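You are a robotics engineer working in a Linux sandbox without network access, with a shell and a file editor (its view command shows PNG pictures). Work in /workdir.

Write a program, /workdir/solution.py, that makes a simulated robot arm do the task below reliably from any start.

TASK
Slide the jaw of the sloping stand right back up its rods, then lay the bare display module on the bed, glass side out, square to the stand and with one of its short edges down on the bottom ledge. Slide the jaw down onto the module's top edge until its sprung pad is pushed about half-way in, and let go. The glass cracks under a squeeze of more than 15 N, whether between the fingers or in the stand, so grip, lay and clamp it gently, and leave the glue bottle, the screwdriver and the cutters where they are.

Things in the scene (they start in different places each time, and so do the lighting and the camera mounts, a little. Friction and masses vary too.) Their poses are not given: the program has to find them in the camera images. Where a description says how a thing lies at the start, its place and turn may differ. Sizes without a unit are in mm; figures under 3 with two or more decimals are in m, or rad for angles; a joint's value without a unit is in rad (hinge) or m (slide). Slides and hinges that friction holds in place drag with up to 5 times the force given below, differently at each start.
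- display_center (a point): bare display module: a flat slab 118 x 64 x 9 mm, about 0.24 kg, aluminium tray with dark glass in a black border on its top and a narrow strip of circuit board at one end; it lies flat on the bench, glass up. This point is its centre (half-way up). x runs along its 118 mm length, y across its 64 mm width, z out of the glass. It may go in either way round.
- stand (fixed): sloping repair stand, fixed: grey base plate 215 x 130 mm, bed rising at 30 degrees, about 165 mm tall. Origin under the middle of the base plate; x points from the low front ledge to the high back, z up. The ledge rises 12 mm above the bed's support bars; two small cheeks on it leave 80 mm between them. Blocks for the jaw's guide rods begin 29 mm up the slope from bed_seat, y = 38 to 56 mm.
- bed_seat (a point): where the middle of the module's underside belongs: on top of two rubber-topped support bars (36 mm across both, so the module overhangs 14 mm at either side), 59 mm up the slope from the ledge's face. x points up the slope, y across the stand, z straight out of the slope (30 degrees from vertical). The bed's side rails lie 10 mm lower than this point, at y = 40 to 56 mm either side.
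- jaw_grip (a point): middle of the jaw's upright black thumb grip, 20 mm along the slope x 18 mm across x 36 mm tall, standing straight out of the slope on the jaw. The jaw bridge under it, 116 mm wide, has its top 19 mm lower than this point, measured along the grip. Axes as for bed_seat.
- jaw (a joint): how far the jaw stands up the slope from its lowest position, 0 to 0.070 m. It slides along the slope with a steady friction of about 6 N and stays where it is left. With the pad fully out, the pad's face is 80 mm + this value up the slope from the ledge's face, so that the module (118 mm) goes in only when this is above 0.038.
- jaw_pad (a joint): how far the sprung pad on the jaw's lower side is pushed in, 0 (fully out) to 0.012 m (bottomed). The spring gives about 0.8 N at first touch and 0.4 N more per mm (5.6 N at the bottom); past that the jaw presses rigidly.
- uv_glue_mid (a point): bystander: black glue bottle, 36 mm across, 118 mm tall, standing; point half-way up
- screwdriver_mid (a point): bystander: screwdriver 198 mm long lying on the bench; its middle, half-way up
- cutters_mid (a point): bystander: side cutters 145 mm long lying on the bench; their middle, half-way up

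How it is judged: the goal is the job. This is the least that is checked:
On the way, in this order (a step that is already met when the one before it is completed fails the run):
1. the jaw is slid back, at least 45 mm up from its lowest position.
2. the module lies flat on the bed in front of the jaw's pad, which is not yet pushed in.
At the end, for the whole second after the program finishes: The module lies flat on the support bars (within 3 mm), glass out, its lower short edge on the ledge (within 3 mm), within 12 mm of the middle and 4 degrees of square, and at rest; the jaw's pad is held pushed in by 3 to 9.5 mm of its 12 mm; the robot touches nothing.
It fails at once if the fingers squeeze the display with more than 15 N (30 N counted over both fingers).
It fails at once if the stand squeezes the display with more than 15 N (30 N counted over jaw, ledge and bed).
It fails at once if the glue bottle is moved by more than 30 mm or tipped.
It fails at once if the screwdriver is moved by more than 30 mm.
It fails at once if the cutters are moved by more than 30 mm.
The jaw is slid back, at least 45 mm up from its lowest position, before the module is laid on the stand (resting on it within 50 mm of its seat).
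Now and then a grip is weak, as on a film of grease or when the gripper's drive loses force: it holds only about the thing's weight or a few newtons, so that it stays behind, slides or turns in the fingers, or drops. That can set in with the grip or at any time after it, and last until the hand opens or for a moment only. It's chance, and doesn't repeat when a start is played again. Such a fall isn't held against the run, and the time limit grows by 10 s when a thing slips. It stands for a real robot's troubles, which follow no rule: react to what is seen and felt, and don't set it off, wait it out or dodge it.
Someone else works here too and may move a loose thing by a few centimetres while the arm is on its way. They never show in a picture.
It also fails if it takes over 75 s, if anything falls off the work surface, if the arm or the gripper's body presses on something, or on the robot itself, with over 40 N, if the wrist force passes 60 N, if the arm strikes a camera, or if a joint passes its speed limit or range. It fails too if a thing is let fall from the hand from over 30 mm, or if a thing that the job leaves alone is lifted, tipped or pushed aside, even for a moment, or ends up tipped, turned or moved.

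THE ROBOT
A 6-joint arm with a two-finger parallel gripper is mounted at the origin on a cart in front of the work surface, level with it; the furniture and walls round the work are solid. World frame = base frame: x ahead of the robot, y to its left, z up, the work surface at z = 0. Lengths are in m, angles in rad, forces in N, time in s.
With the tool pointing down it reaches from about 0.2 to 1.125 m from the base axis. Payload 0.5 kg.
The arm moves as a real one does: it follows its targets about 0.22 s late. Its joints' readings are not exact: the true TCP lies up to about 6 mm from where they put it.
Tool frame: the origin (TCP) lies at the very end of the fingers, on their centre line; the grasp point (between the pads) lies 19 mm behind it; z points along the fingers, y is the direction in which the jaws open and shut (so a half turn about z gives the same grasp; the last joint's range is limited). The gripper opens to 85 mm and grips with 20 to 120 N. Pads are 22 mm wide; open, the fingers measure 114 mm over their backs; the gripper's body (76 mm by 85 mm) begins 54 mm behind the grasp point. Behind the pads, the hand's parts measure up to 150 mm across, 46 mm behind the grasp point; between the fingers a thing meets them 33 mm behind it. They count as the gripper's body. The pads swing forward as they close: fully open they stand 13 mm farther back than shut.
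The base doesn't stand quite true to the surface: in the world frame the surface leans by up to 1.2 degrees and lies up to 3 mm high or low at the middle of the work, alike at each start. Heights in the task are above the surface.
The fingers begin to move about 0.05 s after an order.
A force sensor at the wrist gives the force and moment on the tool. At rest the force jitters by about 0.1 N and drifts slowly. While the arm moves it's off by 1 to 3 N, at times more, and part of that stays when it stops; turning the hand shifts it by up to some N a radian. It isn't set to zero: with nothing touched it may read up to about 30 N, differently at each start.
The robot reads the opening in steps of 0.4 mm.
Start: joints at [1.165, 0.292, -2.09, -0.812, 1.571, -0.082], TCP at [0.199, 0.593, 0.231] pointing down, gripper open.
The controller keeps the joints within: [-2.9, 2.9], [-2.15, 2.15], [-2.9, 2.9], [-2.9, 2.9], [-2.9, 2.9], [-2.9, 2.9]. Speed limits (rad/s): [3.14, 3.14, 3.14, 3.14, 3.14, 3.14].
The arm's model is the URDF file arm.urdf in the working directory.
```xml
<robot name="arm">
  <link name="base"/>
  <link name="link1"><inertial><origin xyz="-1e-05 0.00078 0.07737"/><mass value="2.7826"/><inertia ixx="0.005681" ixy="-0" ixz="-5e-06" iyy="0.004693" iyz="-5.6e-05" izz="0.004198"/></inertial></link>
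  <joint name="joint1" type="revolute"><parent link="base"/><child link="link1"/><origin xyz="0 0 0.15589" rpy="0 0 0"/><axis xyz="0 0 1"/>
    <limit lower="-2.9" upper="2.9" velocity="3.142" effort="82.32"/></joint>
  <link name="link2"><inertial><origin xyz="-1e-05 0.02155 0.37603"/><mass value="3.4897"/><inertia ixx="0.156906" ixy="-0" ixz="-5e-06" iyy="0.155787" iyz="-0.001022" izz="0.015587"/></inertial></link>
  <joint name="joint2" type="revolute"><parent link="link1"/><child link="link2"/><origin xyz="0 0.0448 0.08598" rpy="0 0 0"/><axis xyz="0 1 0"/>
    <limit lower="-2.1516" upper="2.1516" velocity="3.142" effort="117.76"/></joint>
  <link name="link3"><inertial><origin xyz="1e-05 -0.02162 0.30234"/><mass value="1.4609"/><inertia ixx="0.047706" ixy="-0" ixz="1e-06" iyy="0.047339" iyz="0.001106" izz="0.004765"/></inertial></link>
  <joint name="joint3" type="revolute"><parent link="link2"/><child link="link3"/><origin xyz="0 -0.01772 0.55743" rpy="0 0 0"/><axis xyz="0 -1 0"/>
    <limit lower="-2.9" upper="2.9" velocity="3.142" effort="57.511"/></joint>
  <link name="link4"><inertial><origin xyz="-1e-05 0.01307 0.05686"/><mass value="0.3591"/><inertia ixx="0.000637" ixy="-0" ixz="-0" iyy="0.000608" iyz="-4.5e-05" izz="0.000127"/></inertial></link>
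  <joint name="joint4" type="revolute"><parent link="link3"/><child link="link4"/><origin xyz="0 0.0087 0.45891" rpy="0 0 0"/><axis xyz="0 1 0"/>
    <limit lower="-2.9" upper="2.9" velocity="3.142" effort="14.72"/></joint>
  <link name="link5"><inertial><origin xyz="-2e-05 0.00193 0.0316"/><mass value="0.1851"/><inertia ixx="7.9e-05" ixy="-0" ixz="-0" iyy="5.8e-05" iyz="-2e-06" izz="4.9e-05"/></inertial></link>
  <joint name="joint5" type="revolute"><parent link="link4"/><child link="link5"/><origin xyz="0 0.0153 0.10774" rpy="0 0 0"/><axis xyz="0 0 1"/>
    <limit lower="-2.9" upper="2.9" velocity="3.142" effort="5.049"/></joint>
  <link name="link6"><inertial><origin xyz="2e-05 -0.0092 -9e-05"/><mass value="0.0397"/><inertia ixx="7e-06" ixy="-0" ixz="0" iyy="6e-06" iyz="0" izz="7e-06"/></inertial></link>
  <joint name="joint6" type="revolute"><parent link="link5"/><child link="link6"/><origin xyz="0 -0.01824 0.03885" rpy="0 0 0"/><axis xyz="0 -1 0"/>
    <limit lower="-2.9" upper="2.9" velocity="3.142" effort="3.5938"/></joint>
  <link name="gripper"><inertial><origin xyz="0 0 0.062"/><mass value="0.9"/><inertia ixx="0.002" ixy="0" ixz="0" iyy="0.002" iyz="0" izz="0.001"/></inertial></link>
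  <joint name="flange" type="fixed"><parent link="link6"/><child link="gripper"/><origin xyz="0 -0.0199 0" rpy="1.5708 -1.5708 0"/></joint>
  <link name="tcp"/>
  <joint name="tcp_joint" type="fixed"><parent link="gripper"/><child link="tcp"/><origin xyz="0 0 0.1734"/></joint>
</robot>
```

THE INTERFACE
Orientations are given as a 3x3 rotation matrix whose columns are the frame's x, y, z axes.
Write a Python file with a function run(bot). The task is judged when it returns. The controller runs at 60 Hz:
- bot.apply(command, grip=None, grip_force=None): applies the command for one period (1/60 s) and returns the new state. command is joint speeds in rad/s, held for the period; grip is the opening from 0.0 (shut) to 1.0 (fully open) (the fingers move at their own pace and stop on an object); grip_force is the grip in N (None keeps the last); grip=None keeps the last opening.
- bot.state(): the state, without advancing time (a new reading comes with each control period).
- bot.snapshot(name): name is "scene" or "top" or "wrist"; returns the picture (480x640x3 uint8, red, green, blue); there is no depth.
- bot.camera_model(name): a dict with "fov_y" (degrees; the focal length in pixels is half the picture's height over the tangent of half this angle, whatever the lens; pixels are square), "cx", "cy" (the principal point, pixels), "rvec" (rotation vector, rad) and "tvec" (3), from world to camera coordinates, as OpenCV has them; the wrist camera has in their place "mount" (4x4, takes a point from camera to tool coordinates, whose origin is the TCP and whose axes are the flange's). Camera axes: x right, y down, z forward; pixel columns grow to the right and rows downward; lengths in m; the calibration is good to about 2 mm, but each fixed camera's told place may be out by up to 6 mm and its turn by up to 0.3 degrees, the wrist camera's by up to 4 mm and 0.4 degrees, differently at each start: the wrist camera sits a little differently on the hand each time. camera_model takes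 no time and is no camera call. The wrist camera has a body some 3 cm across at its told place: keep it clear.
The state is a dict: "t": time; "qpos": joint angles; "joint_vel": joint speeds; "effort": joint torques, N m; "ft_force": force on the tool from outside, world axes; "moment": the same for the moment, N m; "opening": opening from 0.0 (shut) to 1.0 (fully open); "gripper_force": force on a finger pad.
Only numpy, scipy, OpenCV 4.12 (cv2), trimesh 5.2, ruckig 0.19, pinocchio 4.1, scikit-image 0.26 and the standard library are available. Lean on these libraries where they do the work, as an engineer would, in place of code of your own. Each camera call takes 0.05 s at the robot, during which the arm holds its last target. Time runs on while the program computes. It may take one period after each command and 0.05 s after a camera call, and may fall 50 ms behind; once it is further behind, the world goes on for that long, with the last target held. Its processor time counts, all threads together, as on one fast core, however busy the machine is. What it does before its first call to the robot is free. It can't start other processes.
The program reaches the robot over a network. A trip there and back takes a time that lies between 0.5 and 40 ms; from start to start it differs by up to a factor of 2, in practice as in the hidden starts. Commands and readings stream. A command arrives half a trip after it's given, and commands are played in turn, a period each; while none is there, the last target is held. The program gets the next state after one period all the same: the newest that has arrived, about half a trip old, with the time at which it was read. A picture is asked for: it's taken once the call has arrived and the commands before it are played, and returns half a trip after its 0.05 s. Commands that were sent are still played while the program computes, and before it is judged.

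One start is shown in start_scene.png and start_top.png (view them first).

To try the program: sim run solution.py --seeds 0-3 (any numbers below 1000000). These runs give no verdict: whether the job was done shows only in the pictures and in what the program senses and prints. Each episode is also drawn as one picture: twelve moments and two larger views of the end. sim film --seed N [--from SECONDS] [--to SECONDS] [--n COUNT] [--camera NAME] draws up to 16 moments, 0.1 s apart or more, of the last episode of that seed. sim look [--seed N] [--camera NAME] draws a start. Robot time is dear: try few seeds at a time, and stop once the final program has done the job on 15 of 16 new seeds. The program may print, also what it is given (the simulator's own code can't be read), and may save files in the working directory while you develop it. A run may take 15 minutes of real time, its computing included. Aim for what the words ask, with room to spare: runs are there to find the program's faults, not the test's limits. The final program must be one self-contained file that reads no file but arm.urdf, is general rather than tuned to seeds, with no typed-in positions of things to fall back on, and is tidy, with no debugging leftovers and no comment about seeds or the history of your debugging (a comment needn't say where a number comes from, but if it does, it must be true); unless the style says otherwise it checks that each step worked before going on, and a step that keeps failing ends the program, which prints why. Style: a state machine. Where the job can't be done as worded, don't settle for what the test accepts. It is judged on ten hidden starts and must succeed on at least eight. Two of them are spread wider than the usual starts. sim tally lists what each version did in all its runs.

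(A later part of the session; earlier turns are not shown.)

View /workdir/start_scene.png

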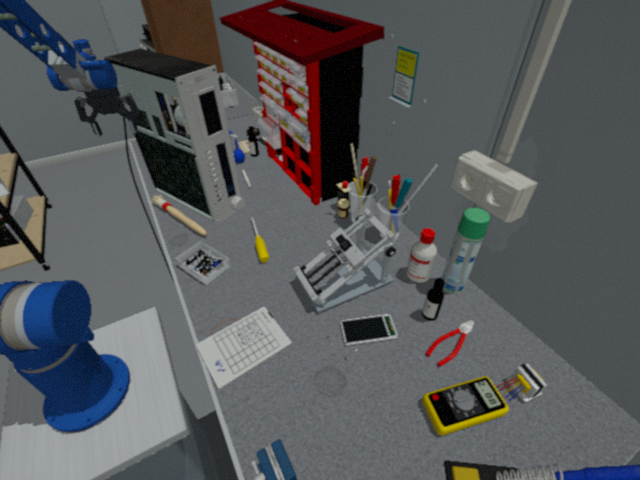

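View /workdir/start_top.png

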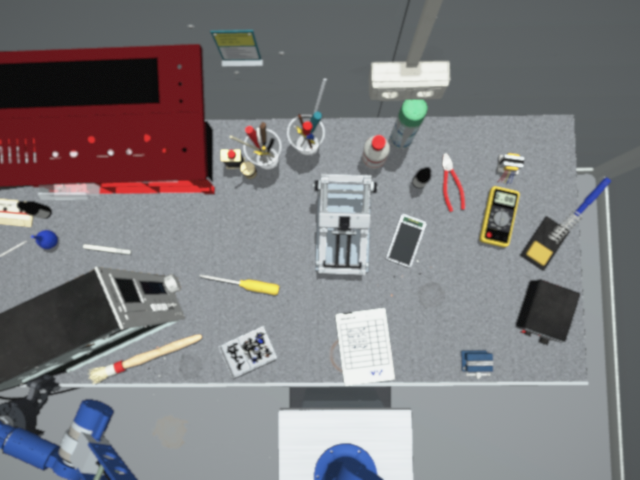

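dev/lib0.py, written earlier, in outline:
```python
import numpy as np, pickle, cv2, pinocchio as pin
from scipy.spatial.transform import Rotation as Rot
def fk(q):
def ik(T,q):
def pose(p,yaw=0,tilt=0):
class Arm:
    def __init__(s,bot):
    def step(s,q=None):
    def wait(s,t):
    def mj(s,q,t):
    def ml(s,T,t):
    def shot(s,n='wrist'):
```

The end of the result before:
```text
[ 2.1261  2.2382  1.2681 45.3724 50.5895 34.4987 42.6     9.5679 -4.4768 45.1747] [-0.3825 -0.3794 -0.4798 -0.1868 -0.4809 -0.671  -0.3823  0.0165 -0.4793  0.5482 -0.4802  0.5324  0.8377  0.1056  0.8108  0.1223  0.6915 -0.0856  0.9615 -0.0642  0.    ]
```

```bash
cd /workdir; sim run dev/p2.py --seeds 1; python -c "
import pickle,cv2,numpy as np
l,s=pickle.load(open('data/p2.pkl','rb'))
im=[x['im'][...,::-1] for x in s];im+=im[-1:]
cv2.imwrite('m.png',np.vstack([np.hstack(im[i:i+3]) for i in (0,3)]))"
```

View /workdir/m.png

```text
seed 1: ran (26.84 s)
  peaks (forces smoothed over 0.04 s; joint_speed as a share of its limit): {'wrist_N': 55.61, 'joint_speed': 0.39}
  printed:
    c1 7.67 g 22.0 o 22.18 F 0.0 ft [-0.1 -0.2 -0.1] p [125.7   -2.76  26.45] tg [124.5  -2.5  26. ]
    c2 7.82 g 22.0 o 22.18 F 0.0 ft [-0.  -0.1  0. ] p [125.7   -2.76  26.44] tg [124.5  -2.5  26. ]
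    c1 7.92 g 21.5 o 21.4 F 0.0 ft [-0.2 -0.1 -0.1] p [125.7   -2.76  26.44] tg [124.5  -2.5  26. ]
    c2 8.07 g 21.5 o 21.4 F 0.0 ft [-0.   0.  -0.3] p [125.7   -2.76  26.44] tg [124.5  -2.5  26. ]
    c1 8.17 g 21.0 o 21.02 F 0.0 ft [-0.1 -0.  -0.2] p [125.7   -2.76  26.44] tg [124.5  -2.5  26. ]
    c2 8.32 g 21.0 o 21.02 F 0.0 ft [-0.3 -0.1 -0.1] p [125.7   -2.76  26.44] tg [124.5  -2.5  26. ]
    c1 8.42 g 20.5 o 20.63 F 0.0 ft [-0.  -0.2 -0. ] p [125.7   -2.76  26.44] tg [124.5  -2.5  26. ]
    c2 8.57 g 20.5 o 20.63 F 0.0 ft [-0.3 -0.1 -0.1] p [125.7   -2.76  26.44] tg [124.5  -2.5  26. ]
    c1 8.67 g 20.0 o 19.85 F 0.31 ft [-0.2  0.8  0.1] p [125.7   -2.71  26.44] tg [124.5  -2.5  26. ]
    c2 8.82 g 20.0 o 19.85 F 0.43 ft [-0.2  0.6  0.3] p [125.69  -2.71  26.44] tg [124.5  -2.5  26. ]
    c1 8.92 g 19.5 o 19.46 F 0.91 ft [-0.7  1.9  1.2] p [125.7   -2.49  26.43] tg [124.5  -2.5  26. ]
    c2 9.07 g 19.5 o 19.46 F 0.45 ft [-0.6  1.   0.6] p [125.72  -2.46  26.42] tg [124.5  -2.5  26. ]
    c1 9.17 g 19.0 o 19.07 F 1.25 ft [-0.9  2.2  1.9] p [125.71  -2.25  26.42] tg [124.5  -2.5  26. ]
    c2 9.32 g 19.0 o 19.07 F 0.86 ft [-0.9  1.7  1.2] p [125.73  -2.22  26.4 ] tg [124.5  -2.5  26. ]
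    c1 9.42 g 18.5 o 18.68 F 1.63 ft [-1.   3.3  2.5] p [125.72  -2.02  26.41] tg [124.5  -2.5  26. ]
    c2 9.57 g 18.5 o 18.68 F 1.26 ft [-1.1  2.2  2. ] p [125.74  -1.99  26.39] tg [124.5  -2.5  26. ]
    c1 9.67 g 18.0 o 18.29 F 5.88 ft [-1.6  3.4  3. ] p [125.74  -1.85  26.41] tg [124.5  -2.5  26. ]
    c2 9.82 g 18.0 o 18.29 F 5.93 ft [-1.9  3.   2.8] p [125.75  -1.85  26.42] tg [124.5  -2.5  26. ]
    c1 9.92 g 17.5 o 17.9 F 16.45 ft [-2.4  4.   4.1] p [125.75  -1.83  26.45] tg [124.5  -2.5  26. ]
    c2 10.07 g 17.5 o 17.9 F 16.45 ft [-2.5  4.2  3.7] p [125.75  -1.83  26.45] tg [124.5  -2.5  26. ]
    c1 10.17 g 17.0 o 17.9 F 20.53 ft [-2.4  4.5  4.7] p [125.75  -1.83  26.46] tg [124.5  -2.5  26. ]
    c2 10.32 g 17.0 o 17.9 F 20.54 ft [-2.5  4.3  4.5] p [125.75  -1.83  26.46] tg [124.5  -2.5  26. ]
    c1 10.42 g 16.5 o 17.9 F 20.54 ft [-2.4  4.6  4.3] p [125.75  -1.83  26.46] tg [124.5  -2.5  26. ]
    c2 10.57 g 16.5 o 17.9 F 20.54 ft [-2.6  4.4  4.4] p [125.75  -1.83  26.46] tg [124.5  -2.5  26. ]
    c1 10.67 g 16.0 o 17.9 F 20.54 ft [-2.4  4.5  4.6] p [125.75  -1.83  26.46] tg [124.5  -2.5  26. ]
    c2 10.82 g 16.0 o 17.9 F 20.54 ft [-2.5  4.4  4.4] p [125.75  -1.83  26.46] tg [124.5  -2.5  26. ]
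    c1 10.92 g 15.5 o 17.9 F 20.54 ft [-2.6  4.4  4.3] p [125.75  -1.83  26.46] tg [124.5  -2.5  26. ]
    c2 11.07 g 15.5 o 17.9 F 20.54 ft [-2.5  4.3  4.5] p [125.75  -1.83  26.46] tg [124.5  -2.5  26. ]
    c1 11.17 g 15.0 o 17.9 F 20.54 ft [-2.3  4.1  4.4] p [125.75  -1.83  26.46] tg [124.5  -2.5  26. ]
    c2 11.32 g 15.0 o 17.9 F 20.54 ft [-2.4  4.3  4.6] p [125.75  -1.83  26.46] tg [124.5  -2.5  26. ]
    c1 11.42 g 14.5 o 17.9 F 20.54 ft [-2.6  4.4  4.5] p [125.75  -1.83  26.46] tg [124.5  -2.5  26. ]
    c2 11.57 g 14.5 o 17.9 F 20.54 ft [-2.7  4.3  4.2] p [125.75  -1.83  26.46] tg [124.5  -2.5  26. ]
    c1 11.67 g 14.0 o 17.9 F 20.54 ft [-2.6  4.2  4.3] p [125.75  -1.83  26.46] tg [124.5  -2.5  26. ]
    c2 11.82 g 14.0 o 17.9 F 20.54 ft [-2.6  4.3  4.4] p [125.75  -1.83  26.47] tg [124.5  -2.5  26. ]
    c1 11.92 g 13.5 o 17.9 F 20.54 ft [-2.7  4.5  4.6] p [125.75  -1.83  26.47] tg [124.5  -2.5  26. ]
    c2 12.07 g 13.5 o 17.9 F 20.54 ft [-2.5  4.   4.5] p [125.75  -1.83  26.46] tg [124.5  -2.5  26. ]
    c1 12.17 g 13.0 o 17.9 F 20.54 ft [-2.6  4.3  4.5] p [125.75  -1.83  26.46] tg [124.5  -2.5  26. ]
    c2 12.32 g 13.0 o 17.9 F 20.54 ft [-2.5  4.4  4.5] p [125.75  -1.83  26.46] tg [124.5  -2.5  26. ]
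    c1 12.42 g 12.5 o 17.9 F 20.54 ft [-2.5  4.1  4.5] p [125.75  -1.83  26.46] tg [124.5  -2.5  26. ]
    c2 12.57 g 12.5 o 17.9 F 20.54 ft [-2.4  4.3  4.4] p [125.75  -1.83  26.47] tg [124.5  -2.5  26. ]
    c1 12.67 g 12.0 o 17.9 F 20.54 ft [-2.6  4.4  4.4] p [125.75  -1.83  26.46] tg [124.5  -2.5  26. ]
    c2 12.82 g 12.0 o 17.9 F 20.54 ft [-2.4  4.4  4.4] p [125.75  -1.83  26.46] tg [124.5  -2.5  26. ]
    c1 12.92 g 11.5 o 17.9 F 20.54 ft [-2.6  4.4  4.7] p [125.75  -1.83  26.46] tg [124.5  -2.5  26. ]
    c2 13.07 g 11.5 o 17.9 F 20.54 ft [-2.4  4.2  4.5] p [125.75  -1.83  26.46] tg [124.5  -2.5  26. ]
    c1 13.17 g 11.0 o 17.9 F 20.54 ft [-2.5  4.6  4.6] p [125.75  -1.83  26.46] tg [124.5  -2.5  26. ]
    c2 13.32 g 11.0 o 17.9 F 20.54 ft [-2.5  4.4  4.6] p [125.75  -1.83  26.46] tg [124.5  -2.5  26. ]
    c1 13.42 g 10.5 o 17.9 F 20.54 ft [-2.5  4.4  4.5] p [125.75  -1.83  26.47] tg [124.5  -2.5  26. ]
    c2 13.57 g 10.5 o 17.9 F 20.54 ft [-2.5  4.3  4.5] p [125.75  -1.83  26.46] tg [124.5  -2.5  26. ]
    c1 13.67 g 10.0 o 17.9 F 20.54 ft [-2.3  4.3  4.5] p [125.75  -1.83  26.46] tg [124.5  -2.5  26. ]
    c2 13.82 g 10.0 o 17.9 F 20.54 ft [-2.5  4.5  4.4] p [125.75  -1.83  26.46] tg [124.5  -2.5  26. ]
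    c1 13.92 g 9.5 o 17.9 F 20.54 ft [-2.4  4.5  4.5] p [125.75  -1.83  26.46] tg [124.5  -2.5  26. ]
    c2 14.07 g 9.5 o 17.9 F 20.54 ft [-2.5  4.3  4.7] p [125.75  -1.83  26.46] tg [124.5  -2.5  26. ]
    0 14.57 g 0 o 17.9 F 20.54 ft [-2.7  4.3  4.7] p [125.75  -1.83  26.46] tg [124.5  -2.5  26. ]
    60 15.06 g 0 o 17.12 F 65.78 ft [-4.3  5.6  6.7] p [125.78  -1.83  26.58] tg [124.5  -2.5  26. ]
    s 15.16 g 0 o 17.12 F 65.78 ft [-4.3  5.7  7. ] p [125.78  -1.83  26.59] tg [127.5  -2.5  26. ]
    s 15.26 g 0 o 17.12 F 65.99 ft [-4.8  3.7  7.7] p [125.77  -1.81  26.58] tg [130.5  -2.5  26. ]
    s 15.36 g 0 o 17.12 F 68.06 ft [-8.8  3.4 22.2] p [125.8   -1.83  26.49] tg [133.5  -2.5  26. ]
    s 15.46 g 0 o 17.12 F 69.88 ft [-13.5   3.7  34.9] p [125.81  -1.83  26.42] tg [136.5  -2.5  26. ]
    s 15.56 g 0 o 17.12 F 69.99 ft [-15.    3.8  35.5] p [126.83  -1.83  26.42] tg [139.5  -2.5  26. ]
    s 15.66 g 0 o 17.12 F 69.8 ft [-15.1   4.9  35.6] p [129.71  -1.81  26.45] tg [142.5  -2.5  26. ]
    s 15.76 g 0 o 17.12 F 69.84 ft [-15.1   5.1  35.5] p [132.82  -1.8   26.5 ] tg [145.5  -2.5  26. ]
    s 15.86 g 0 o 17.12 F 69.88 ft [-15.2   4.8  36.6] p [135.93  -1.78  26.54] tg [148.5  -2.5  26. ]
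    s 15.96 g 0 o 17.12 F 69.93 ft [-14.8   4.7  37.2] p [139.05  -1.76  26.58] tg [151.5  -2.5  26. ]
    s 16.06 g 0 o 17.12 F 69.97 ft [-15.5   4.4  36.6] p [142.18  -1.73  26.62] tg [154.5  -2.5  26. ]
    s 16.16 g 0 o 17.12 F 70.02 ft [-14.8   5.6  37.4] p [145.3   -1.72  26.66] tg [157.5  -2.5  26. ]
    s 16.26 g 0 o 17.12 F 70.06 ft [-14.6   5.4  37.7] p [148.43  -1.7   26.7 ] tg [160.5  -2.5  26. ]
    s 16.36 g 0 o 17.12 F 70.1 ft [-15.    5.5  38. ] p [151.56  -1.68  26.75] tg [163.5  -2.5  26. ]
    s 16.46 g 0 o 17.12 F 70.14 ft [-15.1   5.4  38. ] p [154.69  -1.66  26.79] tg [166.5  -2.5  26. ]
    s 16.56 g 0 o 17.12 F 70.18 ft [-15.3   5.5  37.9] p [157.82  -1.64  26.83] tg [169.5  -2.5  26. ]
    s 16.66 g 0 o 17.12 F 70.22 ft [-15.1   5.5  38.9] p [160.96  -1.62  26.87] tg [172.5  -2.5  26. ]
    s 16.76 g 0 o 17.12 F 70.26 ft [-14.9   5.8  39.3] p [164.09  -1.6   26.91] tg [175.5  -2.5  26. ]
    s 16.86 g 0 o 17.12 F 70.29 ft [-14.9   5.7  38.7] p [167.23  -1.59  26.96] tg [177.77  -2.5   26.  ]
    s 16.96 g 0 o 17.12 F 70.27 ft [-14.2   5.6  39.5] p [170.24  -1.57  27.  ] tg [178.57  -2.5   26.  ]
    s 17.06 g 0 o 17.12 F 70.25 ft [-14.9   5.8  39.2] p [172.38  -1.55  27.03] tg [179.37  -2.5   26.  ]
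    s 17.16 g 0 o 17.12 F 70.26 ft [-14.4   6.2  39.2] p [173.74  -1.54  27.05] tg [180.17  -2.5   26.  ]
    s 17.26 g 0 o 17.12 F 70.28 ft [-15.1   5.7  39.2] p [174.79  -1.54  27.06] tg [180.97  -2.5   26.  ]
    s 17.36 g 0 o 17.12 F 70.3 ft [-14.8   5.7  39.1] p [175.7   -1.53  27.07] tg [181.77  -2.5   26.  ]
    s 17.46 g 0 o 17.12 F 70.31 ft [-14.5   5.9  39.5] p [176.57  -1.52  27.09] tg [182.57  -2.5   26.  ]
    s 17.56 g 0 o 17.12 F 70.32 ft [-14.8   6.2  39.3] p [177.42  -1.52  27.1 ] tg [183.37  -2.5   26.  ]
    s 17.66 g 0 o 17.12 F 70.33 ft [-15.    6.2  39.4] p [178.26  -1.51  27.11] tg [184.17  -2.5   26.  ]
    s 17.76 g 0 o 17.12 F 70.34 ft [-14.7   6.3  39.5] p [179.1   -1.51  27.12] tg [184.97  -2.5   26.  ]
    s 17.86 g 0 o 17.12 F 70.35 ft [-14.2   6.3  39.6] p [179.94  -1.51  27.13] tg [185.77  -2.5   26.  ]
    s 17.96 g 0 o 17.12 F 70.36 ft [-14.8   6.4  39.3] p [180.78  -1.5   27.15] tg [186.57  -2.5   26.  ]
    s 18.06 g 0 o 17.12 F 70.37 ft [-14.4   6.5  39.6] p [181.62  -1.5   27.16] tg [187.37  -2.5   26.  ]
    s 18.16 g 0 o 17.12 F 70.38 ft [-14.7   6.1  39.8] p [182.45  -1.49  27.17] tg [188.17  -2.5   26.  ]
    s 18.26 g 0 o 17.12 F 70.38 ft [-14.4   6.2  39.8] p [183.29  -1.48  27.18] tg [188.97  -2.5   26.  ]
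    s 18.36 g 0 o 17.12 F 70.39 ft [-14.7   6.2  39.9] p [184.13  -1.48  27.19] tg [189.77  -2.5   26.  ]
    s 18.46 g 0 o 17.12 F 70.4 ft [-14.8   6.1  40.3] p [184.97  -1.47  27.2 ] tg [190.57  -2.5   26.  ]
    s 18.56 g 0 o 17.12 F 70.41 ft [-15.1   6.1  40.1] p [185.8   -1.47  27.22] tg [191.37  -2.5   26.  ]
    s 18.66 g 0 o 17.12 F 70.42 ft [-14.8   6.2  40. ] p [186.64  -1.46  27.23] tg [192.17  -2.5   26.  ]
    s 18.76 g 0 o 17.12 F 70.42 ft [-14.7   6.1  40.3] p [187.48  -1.46  27.24] tg [192.97  -2.5   26.  ]
    s 18.86 g 0 o 17.12 F 70.43 ft [-14.7   6.3  40.4] p [188.32  -1.45  27.25] tg [193.77  -2.5   26.  ]
    s 18.96 g 0 o 17.12 F 70.62 ft [-16.2   6.1  41.7] p [188.83  -1.45  27.24] tg [194.57  -2.5   26.  ]
    s 19.06 g 0 o 17.12 F 70.74 ft [-18.    6.2  43. ] p [188.82  -1.45  27.23] tg [195.37  -2.5   26.  ]
    s 19.16 g 0 o 17.12 F 70.95 ft [-19.7   6.   44.4] p [188.82  -1.45  27.22] tg [196.17  -2.5   26.  ]
    s 19.26 g 0 o 17.12 F 71.16 ft [-21.3   5.9  45.7] p [188.8   -1.45  27.21] tg [196.97  -2.5   26.  ]
    h 19.44 g 0 o 17.12 F 71.55 ft [-24.    6.3  48. ] p [188.79  -1.45  27.19] tg [197.63  -2.5   26.  ]
    h 19.54 g 0 o 17.12 F 71.62 ft [-24.9   5.9  48.8] p [188.78  -1.45  27.18] tg [197.63  -2.5   26.  ]
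    h 19.64 g 0 o 17.12 F 71.65 ft [-25.    5.9  49. ] p [188.78  -1.45  27.18] tg [197.63  -2.5   26.  ]
    h 19.74 g 0 o 17.12 F 71.65 ft [-25.2   6.1  49.1] p [188.78  -1.45  27.18] tg [197.63  -2.5   26.  ]
    h 19.84 g 0 o 17.12 F 71.66 ft [-25.2   6.1  49.1] p [188.78  -1.45  27.18] tg [197.63  -2.5   26.  ]
    h 19.94 g 0 o 17.12 F 71.66 ft [-25.3   6.3  48.9] p [188.78  -1.45  27.18] tg [197.63  -2.5   26.  ]
    h 20.04 g 0 o 17.12 F 71.66 ft [-25.3   6.2  49.2] p [188.77  -1.45  27.18] tg [197.63  -2.5   26.  ]
    h 20.14 g 0 o 17.12 F 71.66 ft [-25.4   6.2  49.1] p [188.78  -1.45  27.18] tg [197.63  -2.5   26.  ]
    o 20.81 g 42.5 o 42.42 F 0.0 ft [-0.1 -0.4 -0.1] p [198.68  -2.76  25.84] tg [197.63  -2.5   26.  ]
seed 1 drawn, picture: /workdir/pics/film_3_1.png
1 run
```

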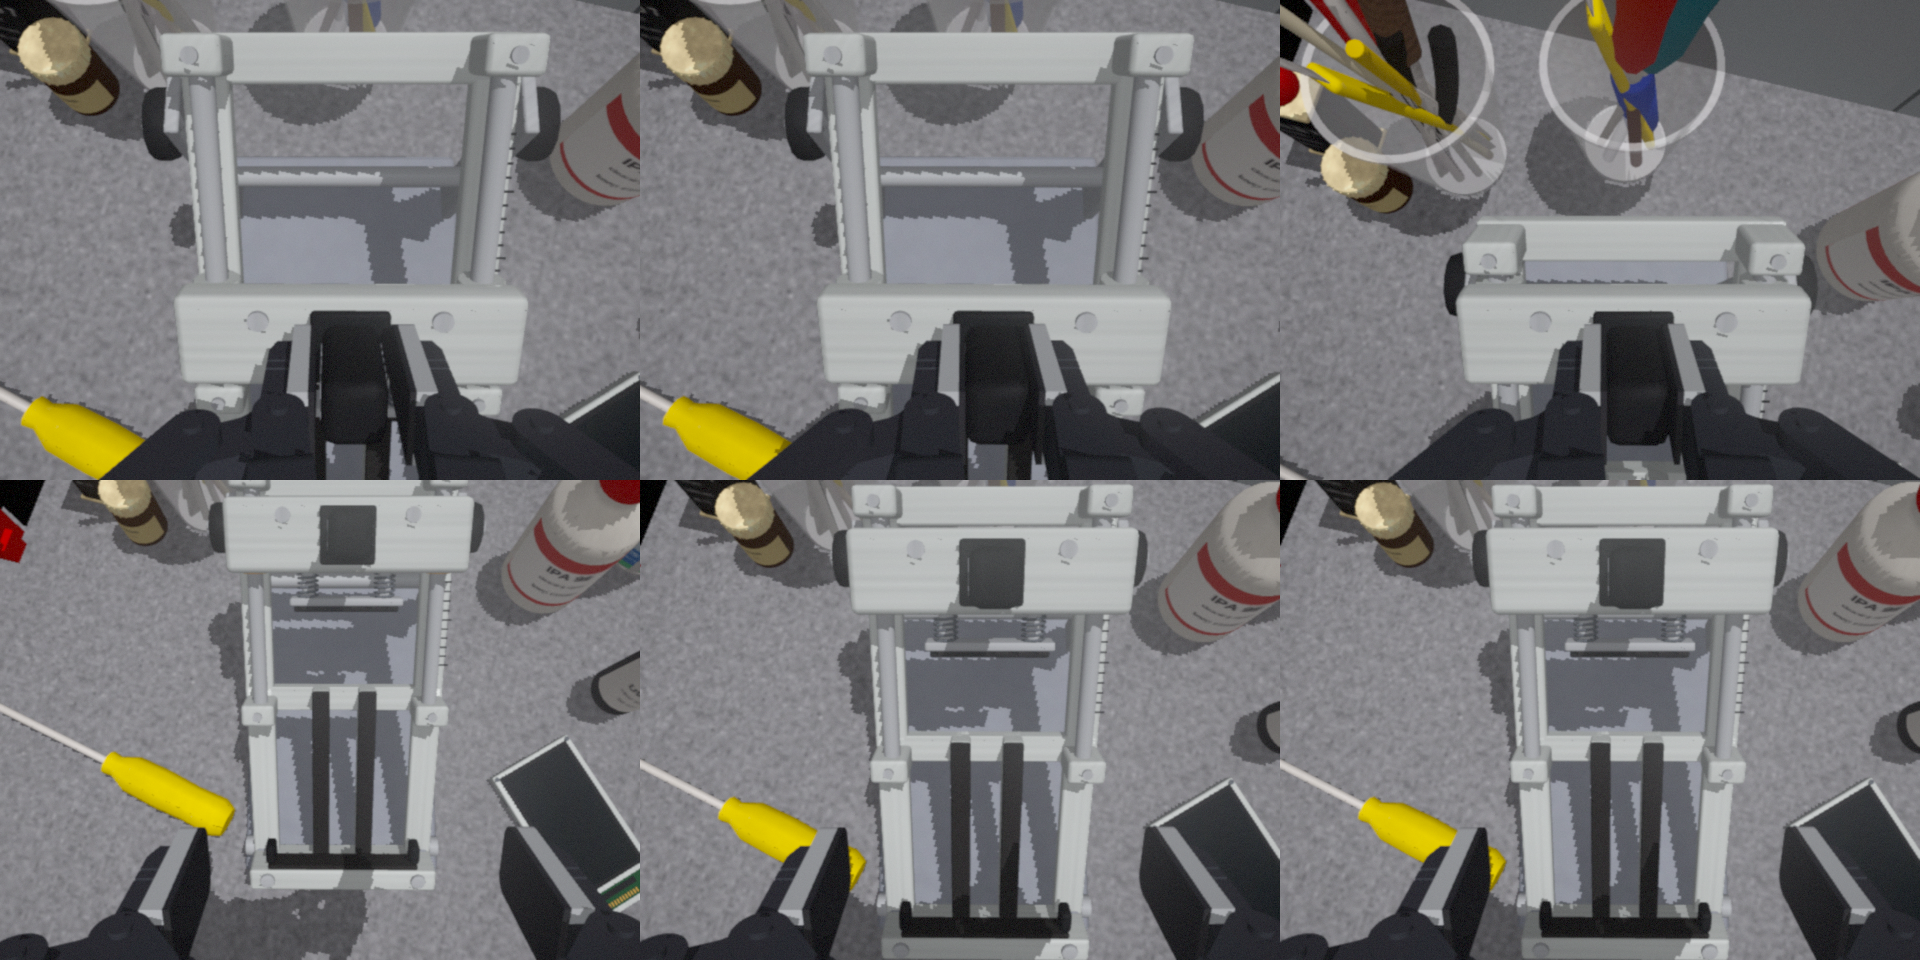

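```bash
cd /workdir; cat > dev/stiff.py <<'E'
import sys;sys.path.insert(0,'dev')
from lib0 import *
l,s=pickle.load(open('data/p2.pkl','rb'))
t=np.array([x['t'] for x in l]);G=lambda k,a,b:np.mean([x[k] for x in l if a<x['t']<b],0)
for (a,b),(c,d) in [((7.5,7.8),(14,14.5)),((20.7,20.85),(19.8,20.1))]:
    dq=(G('qt',c,d)-G('qpos',c,d))-(G('qt',a,b)-G('qpos',a,b));de=G('effort',c,d)-G('effort',a,b)
    W=np.r_[G('ft_force',c,d)-G('ft_force',a,b),G('moment',c,d)-G('moment',a,b)];q=G('qpos',c,d);T=fk(q)
    J=pin.computeFrameJacobian(M,D,q,F,pin.LOCAL_WORLD_ALIGNED)
    print('dq',dq,'\nde',de,'\nK',de/dq,'\nW',W,'\nJtW',-J.T@W)
    Wt=-np.linalg.solve(J.T,de);print('W from effort',Wt, 'moment diff',W[3:]-Wt[3:],np.cross(T[:3,2],W[:3]))
K=de/dq
R=Rot.from_euler('ZY',[.252,-np.pi/6+.015]).as_matrix();Jb=np.kron(np.eye(2),R.T)@J
C=Jb@np.diag(1/abs(K))@Jb.T;print(C*1e3);print(np.linalg.inv(C)/1e3)
for x in l:
    if 15<x['t']<16 : print(round(x['t'],2),(x['qt']-x['qpos']),x['effort'])
E
python dev/stiff.py | head -70
```

```text
dq [-0.0014  0.      0.0003  0.0004 -0.0003 -0.0001] 
de [-1.4148  0.0005  0.0037  0.1525 -0.0364  0.0082] 
K [1040.7973   12.6604   10.6155  342.3147  118.5464 -129.6417] 
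W [-5.3093  3.2562  2.8081  0.2135  0.4889  0.1444] 
JtW [-2.3851  0.5711  2.8351 -0.4977 -1.0009 -0.035 ]
W from effort [-0.1187  2.7409 -0.3945 -0.4656 -0.2471 -0.2782] moment diff [0.6792 0.736  0.4226] [3.183  3.2998 2.1918]
dq [0.0012 0.0014 0.0198 0.012  0.0023 0.0009] 
de [ 1.1654  5.6924 13.7363  2.6817 -0.1248  0.1186] 
K [ 942.4549 3984.3012  692.3112  223.1847  -54.1511  129.8095] 
W [-46.0467  -5.1366  30.6271  -0.6577   3.9688   0.3068] 
JtW [ 0.438  12.526  18.2125 -2.3175  0.5597  0.1076]
W from effort [-38.9476  -4.7267   4.1526   0.8095  -6.2845  -0.2799] moment diff [-1.4671 10.2533  0.5867] [-0.878  25.9799  3.0371]
[[ 0.8913  0.0886  0.2378  0.505  -2.1225  0.3523]
 [ 0.0886  1.2807 -0.0779  4.1023 -0.5734  0.5478]
 [ 0.2378 -0.0779  0.1753 -0.2523 -0.8308  0.0685]
 [ 0.505   4.1023 -0.2523 17.9615 -2.969   0.2122]
 [-2.1225 -0.5734 -0.8308 -2.969   6.8186 -0.7711]
 [ 0.3523  0.5478  0.0685  0.2122 -0.7711  8.6274]]
[[ 5.1669  0.0405  3.6168  0.2534  2.1564 -0.0558]
 [ 0.0405  3.2151  0.2844 -0.733  -0.0232 -0.1921]
 [ 3.6168  0.2844 22.0333  0.837   4.2004  0.0142]
 [ 0.2534 -0.733   0.837   0.267   0.2405  0.0445]
 [ 2.1564 -0.0232  4.2004  0.2405  1.4327  0.0022]
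 [-0.0558 -0.1921  0.0142  0.0445  0.0022  0.1294]]
15.01 [-0.0014  0.0009 -0.0007  0.0017 -0.0002 -0.0005] [  3.4316 -10.2236   6.3936  -2.5511  -0.2061   0.1464]
15.03 [-0.0014  0.0009 -0.0007  0.0017 -0.0002 -0.0005] [  3.4024 -10.2133   6.3769  -2.5376  -0.2014   0.1536]
15.04 [-0.0014  0.0009 -0.0007  0.0017 -0.0002 -0.0005] [  3.44   -10.2318   6.419   -2.5821  -0.2207   0.1632]
15.06 [-0.0014  0.0009 -0.0007  0.0017 -0.0002 -0.0005] [  3.3648 -10.2243   6.3957  -2.5184  -0.2265   0.1473]
15.07 [-0.0011  0.0004  0.0003  0.0031 -0.0003 -0.0003] [  3.4239 -10.1802   6.3816  -2.5854  -0.2053   0.1706]
15.09 [-0.0009 -0.0001  0.0012  0.0045 -0.0005 -0.    ] [  3.3817 -10.2555   6.4166  -2.5342  -0.2354   0.1615]
15.11 [-0.0006 -0.0006  0.0021  0.0059 -0.0006  0.0002] [  3.4029 -10.2784   6.4085  -2.5591  -0.2128   0.119 ]
15.12 [-0.0003 -0.001   0.0031  0.0073 -0.0007  0.0004] [  3.5284 -10.3568   6.5052  -2.4991  -0.2135   0.1386]
15.14 [-0.0001 -0.0015  0.004   0.0086 -0.0008  0.0007] [  3.6486 -10.6269   6.7215  -2.4273  -0.2381   0.1262]
15.16 [ 0.0002 -0.002   0.005   0.01   -0.001   0.0009] [  3.7663 -11.0853   6.9851  -2.3188  -0.2332   0.1586]
15.18 [ 0.0004 -0.0024  0.0059  0.0114 -0.0011  0.0011] [  3.5095 -11.542    7.3351  -2.2101  -0.2585   0.1596]
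15.19 [ 0.0006 -0.0029  0.0069  0.0128 -0.0011  0.0014] [  3.2721 -12.0495   7.7489  -2.0118  -0.2127   0.1583]
15.21 [ 0.0008 -0.0033  0.0078  0.0142 -0.0009  0.0016] [  3.4046 -12.6703   8.2017  -1.7579  -0.1479   0.1862]
15.22 [ 0.001  -0.0038  0.0088  0.0155 -0.0008  0.0017] [  3.4893 -13.2554   8.6746  -1.5259  -0.103    0.1521]
15.24 [ 0.0011 -0.0042  0.0097  0.0169 -0.0006  0.0017] [  3.6522 -13.9077   9.2187  -1.2139  -0.0828   0.1842]
15.26 [ 0.0013 -0.0047  0.0107  0.0183 -0.0005  0.0019] [  3.8374 -14.6024   9.8118  -0.8983  -0.0639   0.1664]
15.28 [ 0.0015 -0.0051  0.0116  0.0197 -0.0003  0.002 ] [  3.9766 -15.3042  10.4262  -0.5197  -0.0221   0.1831]
15.29 [ 0.0017 -0.0056  0.0125  0.021  -0.0002  0.0021] [  4.1949 -15.9958  10.639   -0.3038  -0.0269   0.2022]
15.31 [ 0.0018 -0.0059  0.0134  0.022  -0.0001  0.0022] [  4.3817 -16.7131  10.8871  -0.176    0.0444   0.1674]
15.32 [ 0.002  -0.0063  0.0143  0.023   0.      0.0023] [  4.5697 -17.4294  11.4349   0.0341   0.0787   0.1705]
15.34 [ 0.0022 -0.0067  0.0151  0.0241  0.0001  0.0024] [  4.7821 -18.1256  12.063    0.3787   0.108    0.1744]
15.36 [ 0.0024 -0.0071  0.016   0.0252  0.0002  0.0025] [  4.9965 -18.9278  12.6342   0.665    0.096    0.1739]
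15.38 [ 0.0025 -0.0075  0.0169  0.0263  0.0003  0.0026] [  5.235  -19.637   13.1888   0.927    0.1312   0.1807]
15.39 [ 0.0027 -0.0078  0.0178  0.0273  0.0004  0.0027] [  5.4202 -20.374   13.7779   1.2545   0.1095   0.1953]
15.41 [ 0.0029 -0.0082  0.0187  0.0284  0.0005  0.0028] [  5.6156 -21.1139  14.3482   1.5752   0.1774   0.2083]
15.43 [ 0.0031 -0.0085  0.0195  0.0293  0.0006  0.0029] [  5.8296 -19.9377  14.9406   1.8367   0.1587   0.2535]
15.44 [ 0.0032 -0.0087  0.0204  0.0299  0.0008  0.003 ] [  5.9986 -19.3788  15.507    1.8223   0.2587   0.2752]
15.46 [ 0.0034 -0.0088  0.0212  0.0302  0.0009  0.0031] [  6.1061 -18.9652  15.9036   1.7814   0.2502   0.2585]
15.47 [ 0.0036 -0.0089  0.0219  0.0303  0.0011  0.0032] [  6.2325 -18.5529  16.3359   1.7793   0.2591   0.2372]
15.49 [ 0.0037 -0.0089  0.0227  0.0303  0.0012  0.0034] [  6.3298 -18.3392  16.8348   1.7095   0.2887   0.286 ]
15.51 [ 0.0038 -0.0089  0.0232  0.0303  0.0013  0.0035] [  6.3906 -18.2769  16.9839   1.7553   0.2937   0.2803]
15.53 [ 0.004  -0.0089  0.0237  0.0304  0.0013  0.0036] [  6.3836 -18.2951  16.9496   1.7124   0.2766   0.3109]
15.54 [ 0.0041 -0.0089  0.024   0.0305  0.0013  0.0037] [  6.3357 -18.2702  16.8864   1.7194   0.2647   0.3239]
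15.56 [ 0.0041 -0.0089  0.0243  0.0305  0.0012  0.0037] [  6.2999 -18.2281  16.75     1.7604   0.2587   0.3092]
15.57 [ 0.0042 -0.0089  0.0244  0.0306  0.0012  0.0037] [  6.1877 -18.1678  16.6637   1.7697   0.2612   0.3435]
15.59 [ 0.0042 -0.0088  0.0245  0.0307  0.0011  0.0037] [  6.0803 -18.1535  16.5975   1.782    0.2725   0.344 ]
15.61 [ 0.0042 -0.0088  0.0246  0.0307  0.0011  0.0037] [  6.0049 -18.0933  16.5715   1.8047   0.2814   0.2978]
15.62 [ 0.0042 -0.0088  0.0246  0.0308  0.001   0.0037] [  5.9389 -18.0274  16.4732   1.8558   0.2246   0.2746]
15.64 [ 0.0042 -0.0087  0.0246  0.0308  0.001   0.0037] [  5.8999 -17.9572  16.472    1.8408   0.2264   0.3216]
15.66 [ 0.0042 -0.0087  0.0246  0.0308  0.001   0.0037] [  5.8715 -17.8664  16.5012   1.864    0.2444   0.2902]
15.68 [ 0.0042 -0.0086  0.0247  0.0308  0.001   0.0037] [  5.8149 -17.8301  16.5064   1.8006   0.2266   0.298 ]
15.69 [ 0.0042 -0.0086  0.0246  0.0308  0.0009  0.0037] [  5.7757 -17.7916  16.4587   1.8692   0.2469   0.2716]
15.71 [ 0.0042 -0.0085  0.0246  0.0308  0.0009  0.0036] [  5.7998 -17.7234  16.4583   1.8757   0.2069   0.2693]
15.72 [ 0.0042 -0.0085  0.0246  0.0309  0.0009  0.0036] [  5.7642 -17.7437  16.4629   1.8652   0.2101   0.2977]
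15.74 [ 0.0041 -0.0084  0.0246  0.0309  0.0009  0.0036] [  5.8088 -17.6522  16.5012   1.8162   0.2112   0.3023]
15.76 [ 0.0041 -0.0084  0.0246  0.0309  0.0009  0.0036] [  5.78   -17.6245  16.4807   1.8682   0.2239   0.304 ]
```

```bash
cd /workdir; cat > dev/stiff.py <<'E'
import sys;sys.path.insert(0,'dev')
from lib0 import *
l,s=pickle.load(open('data/p2.pkl','rb'))
G=lambda k,a,b:np.mean([x[k] for x in l if a<x['t']<b],0)
def tau(c,d,a,b):
    q=G('qpos',c,d);T=fk(q);W=np.r_[G('ft_force',c,d)-G('ft_force',a,b),G('moment',c,d)-G('moment',a,b)];W[3:]-=np.cross(T[:3,2]*.1734,W[:3])
    J=pin.computeFrameJacobian(M,D,q,F,pin.LOCAL_WORLD_ALIGNED);return -J.T@W,W,J
for c,d,a,b in [(14,14.5,7.5,7.8),(14.9,15.05,7.5,7.8),(19.8,20.1,20.7,20.85)]:
    ta,W,J=tau(c,d,a,b);dq=(G('qt',c,d)-G('qpos',c,d))-(G('qt',a,b)-G('qpos',a,b));print(W,'\n',ta,'\n',dq,'\n',ta/dq)
t=np.array([x['t'] for x in l]);qt=np.array([x['qt'] for x in l])
for tt in np.r_[np.arange(15.05,15.8,.05),np.arange(16,18.8,.4),np.arange(18.8,19.8,.1)]:
    i=np.searchsorted(t,tt);ta,W,J=tau(t[i]-.01,t[i]+.01,7.5,7.8);print(round(tt,2),ta[1:4].round(1),((qt[i-5]-l[i]['qpos'])[1:4]*1e3).round(1),(l[i]['qpos'][1:4]).round(4),W[3:].round(2))
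R=Rot.from_euler('ZY',[.252,-np.pi/6+.015]).as_matrix();Jb=R.T@J[:3]
print(Jb)
E
python dev/stiff.py
```

```text
[-5.3093  3.2562  2.8081 -0.3384 -0.0833 -0.2357] 
 [-2.005   1.177   2.2292  0.1083 -0.368  -0.035 ] 
 [-0.0014  0.      0.0003  0.0004 -0.0003 -0.0001] 
 [ 1475.0316 27642.8525  6433.2896   242.9644  1197.5537   551.6188]
[-8.4009  3.7522  4.091  -0.5899 -0.0912 -0.3861] 
 [-2.2971  1.6211  3.6141  0.0655 -0.2223 -0.0458] 
 [-0.0014  0.0001  0.0006  0.0012 -0.0002 -0.0005] 
 [ 1664.5852 24222.5378  6381.3884    55.1974  1116.8592    90.5066]
[-46.0467  -5.1366  30.6271  -0.5054  -0.5361  -0.2198] 
 [ 0.9647 17.024  13.7145  2.1805  0.5484  0.1076] 
 [0.0012 0.0014 0.0198 0.012  0.0023 0.0009] 
 [  780.146  11915.6883   691.2112   181.4753   237.8916   117.6852]
15.05 [1.5 3.6 0. ] [ 0.9 -0.7  1.7] [ 0.6211 -2.3905 -1.9313] [-0.6  -0.07 -0.38]
15.1 [1.5 3.6 0. ] [ 0.9 -0.7  1.7] [ 0.6211 -2.3905 -1.9313] [-0.57 -0.09 -0.39]
15.15 [1.6 3.6 0.1] [0.4 0.3 3.1] [ 0.6211 -2.3905 -1.9313] [-0.6  -0.07 -0.4 ]
15.2 [1.7 3.7 0.1] [-1.   3.1  7.3] [ 0.6211 -2.3905 -1.9314] [-0.52 -0.12 -0.37]
15.25 [1.9 3.5 0.2] [-2.4  5.9 11.4] [ 0.6211 -2.3905 -1.9314] [-0.52 -0.09 -0.34]
15.3 [3.5 4.4 0.5] [-3.7  8.6 15.2] [ 0.621  -2.3904 -1.931 ] [-0.48 -0.1  -0.32]
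15.35 [7.3 6.1 1.5] [-4.9 11.3 18.4] [ 0.6208 -2.3901 -1.9301] [-0.47 -0.11 -0.28]
15.4 [10.9  7.7  2.3] [-6.  13.9 21.6] [ 0.6206 -2.3899 -1.9292] [-0.43 -0.12 -0.24]
15.45 [11.6  9.1  2.4] [-6.7 16.4 23.4] [ 0.62   -2.3896 -1.9269] [-0.43 -0.22 -0.21]
15.5 [11.6  9.7  2.4] [-6.8 18.5 23.6] [ 0.6188 -2.3888 -1.9231] [-0.48 -0.36 -0.22]
15.55 [11.6  9.7  2.4] [-6.8 19.5 23.8] [ 0.6175 -2.3869 -1.9192] [-0.44 -0.46 -0.2 ]
15.6 [11.6  9.8  2.4] [-6.7 19.8 24. ] [ 0.6162 -2.3844 -1.9154] [-0.46 -0.5  -0.22]
15.65 [11.8  9.8  2.4] [-6.6 19.8 24.1] [ 0.6148 -2.3815 -1.9115] [-0.57 -0.52 -0.27]
15.7 [11.8 10.   2.4] [-6.5 19.8 24.2] [ 0.6135 -2.3787 -1.9076] [-0.5  -0.56 -0.25]
15.75 [11.8  9.8  2.4] [-6.4 19.8 24.2] [ 0.6121 -2.3758 -1.9036] [-0.58 -0.49 -0.29]
16.0 [12.7  9.4  2.5] [-5.7 19.7 24.3] [ 0.6057 -2.3612 -1.8839] [-0.45 -0.36 -0.22]
16.4 [13.6  9.2  2.6] [-4.7 19.4 24.3] [ 0.5963 -2.3376 -1.8528] [-0.54 -0.29 -0.28]
16.8 [14.6  8.9  2.7] [-3.8 19.1 24.2] [ 0.588  -2.3136 -1.8225] [-0.63 -0.21 -0.34]
17.2 [14.9  8.6  2.6] [-1.7 13.2 17.4] [ 0.5829 -2.2971 -1.8023] [-0.64 -0.17 -0.38]
17.6 [15.3  8.5  2.7] [-1.4 12.7 16.8] [ 0.5809 -2.2901 -1.7939] [-0.62 -0.15 -0.37]
18.0 [15.4  8.3  2.7] [-1.2 12.5 16.8] [ 0.5791 -2.2836 -1.7861] [-0.62 -0.11 -0.37]
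18.4 [15.7  8.   2.7] [-1.  12.4 16.8] [ 0.5774 -2.2771 -1.7783] [-0.56 -0.01 -0.32]
18.8 [15.8  8.   2.7] [-0.9 12.3 16.8] [ 0.5758 -2.2705 -1.7706] [-0.61 -0.02 -0.34]
18.8 [15.8  8.   2.7] [-0.9 12.3 16.8] [ 0.5758 -2.2705 -1.7706] [-0.61 -0.02 -0.34]
18.9 [15.8  7.9  2.7] [-0.8 12.2 16.8] [ 0.5754 -2.2689 -1.7686] [-0.58 -0.   -0.33]
19.0 [16.3  9.2  2.6] [-0.7 13.3 16.6] [ 0.5749 -2.2684 -1.7665] [-0.54 -0.09 -0.3 ]
19.1 [16.4 10.3  2.5] [-0.5 14.6 16.5] [ 0.5744 -2.268  -1.7645] [-0.5  -0.21 -0.29]
19.2 [16.5 11.1  2.4] [-0.4 15.8 16.4] [ 0.5739 -2.2677 -1.7624] [-0.53 -0.26 -0.28]
19.3 [16.8 11.8  2.3] [-0.2 17.1 16.2] [ 0.5734 -2.2673 -1.7604] [-0.47 -0.27 -0.23]
19.4 [17.  12.8  2.3] [-0.1 18.3 16.1] [ 0.5729 -2.2669 -1.7583] [-0.5  -0.38 -0.23]
19.5 [17.  13.3  2.2] [ 0.3 18.3 14.8] [ 0.5725 -2.2667 -1.7567] [-0.48 -0.44 -0.22]
19.6 [17.1 13.6  2.2] [ 0.5 18.2 14. ] [ 0.5723 -2.2665 -1.7559] [-0.48 -0.52 -0.21]
19.7 [17.1 13.6  2.2] [ 0.5 18.1 13.7] [ 0.5722 -2.2665 -1.7556] [-0.46 -0.52 -0.21]
[[ 0.0962 -0.3966  0.6426 -0.2086  0.0522  0.    ]
 [ 0.6621  0.024  -0.1549  0.0325  0.205  -0.    ]
 [-0.0536 -0.542   0.0592 -0.1444 -0.0007 -0.    ]]
```

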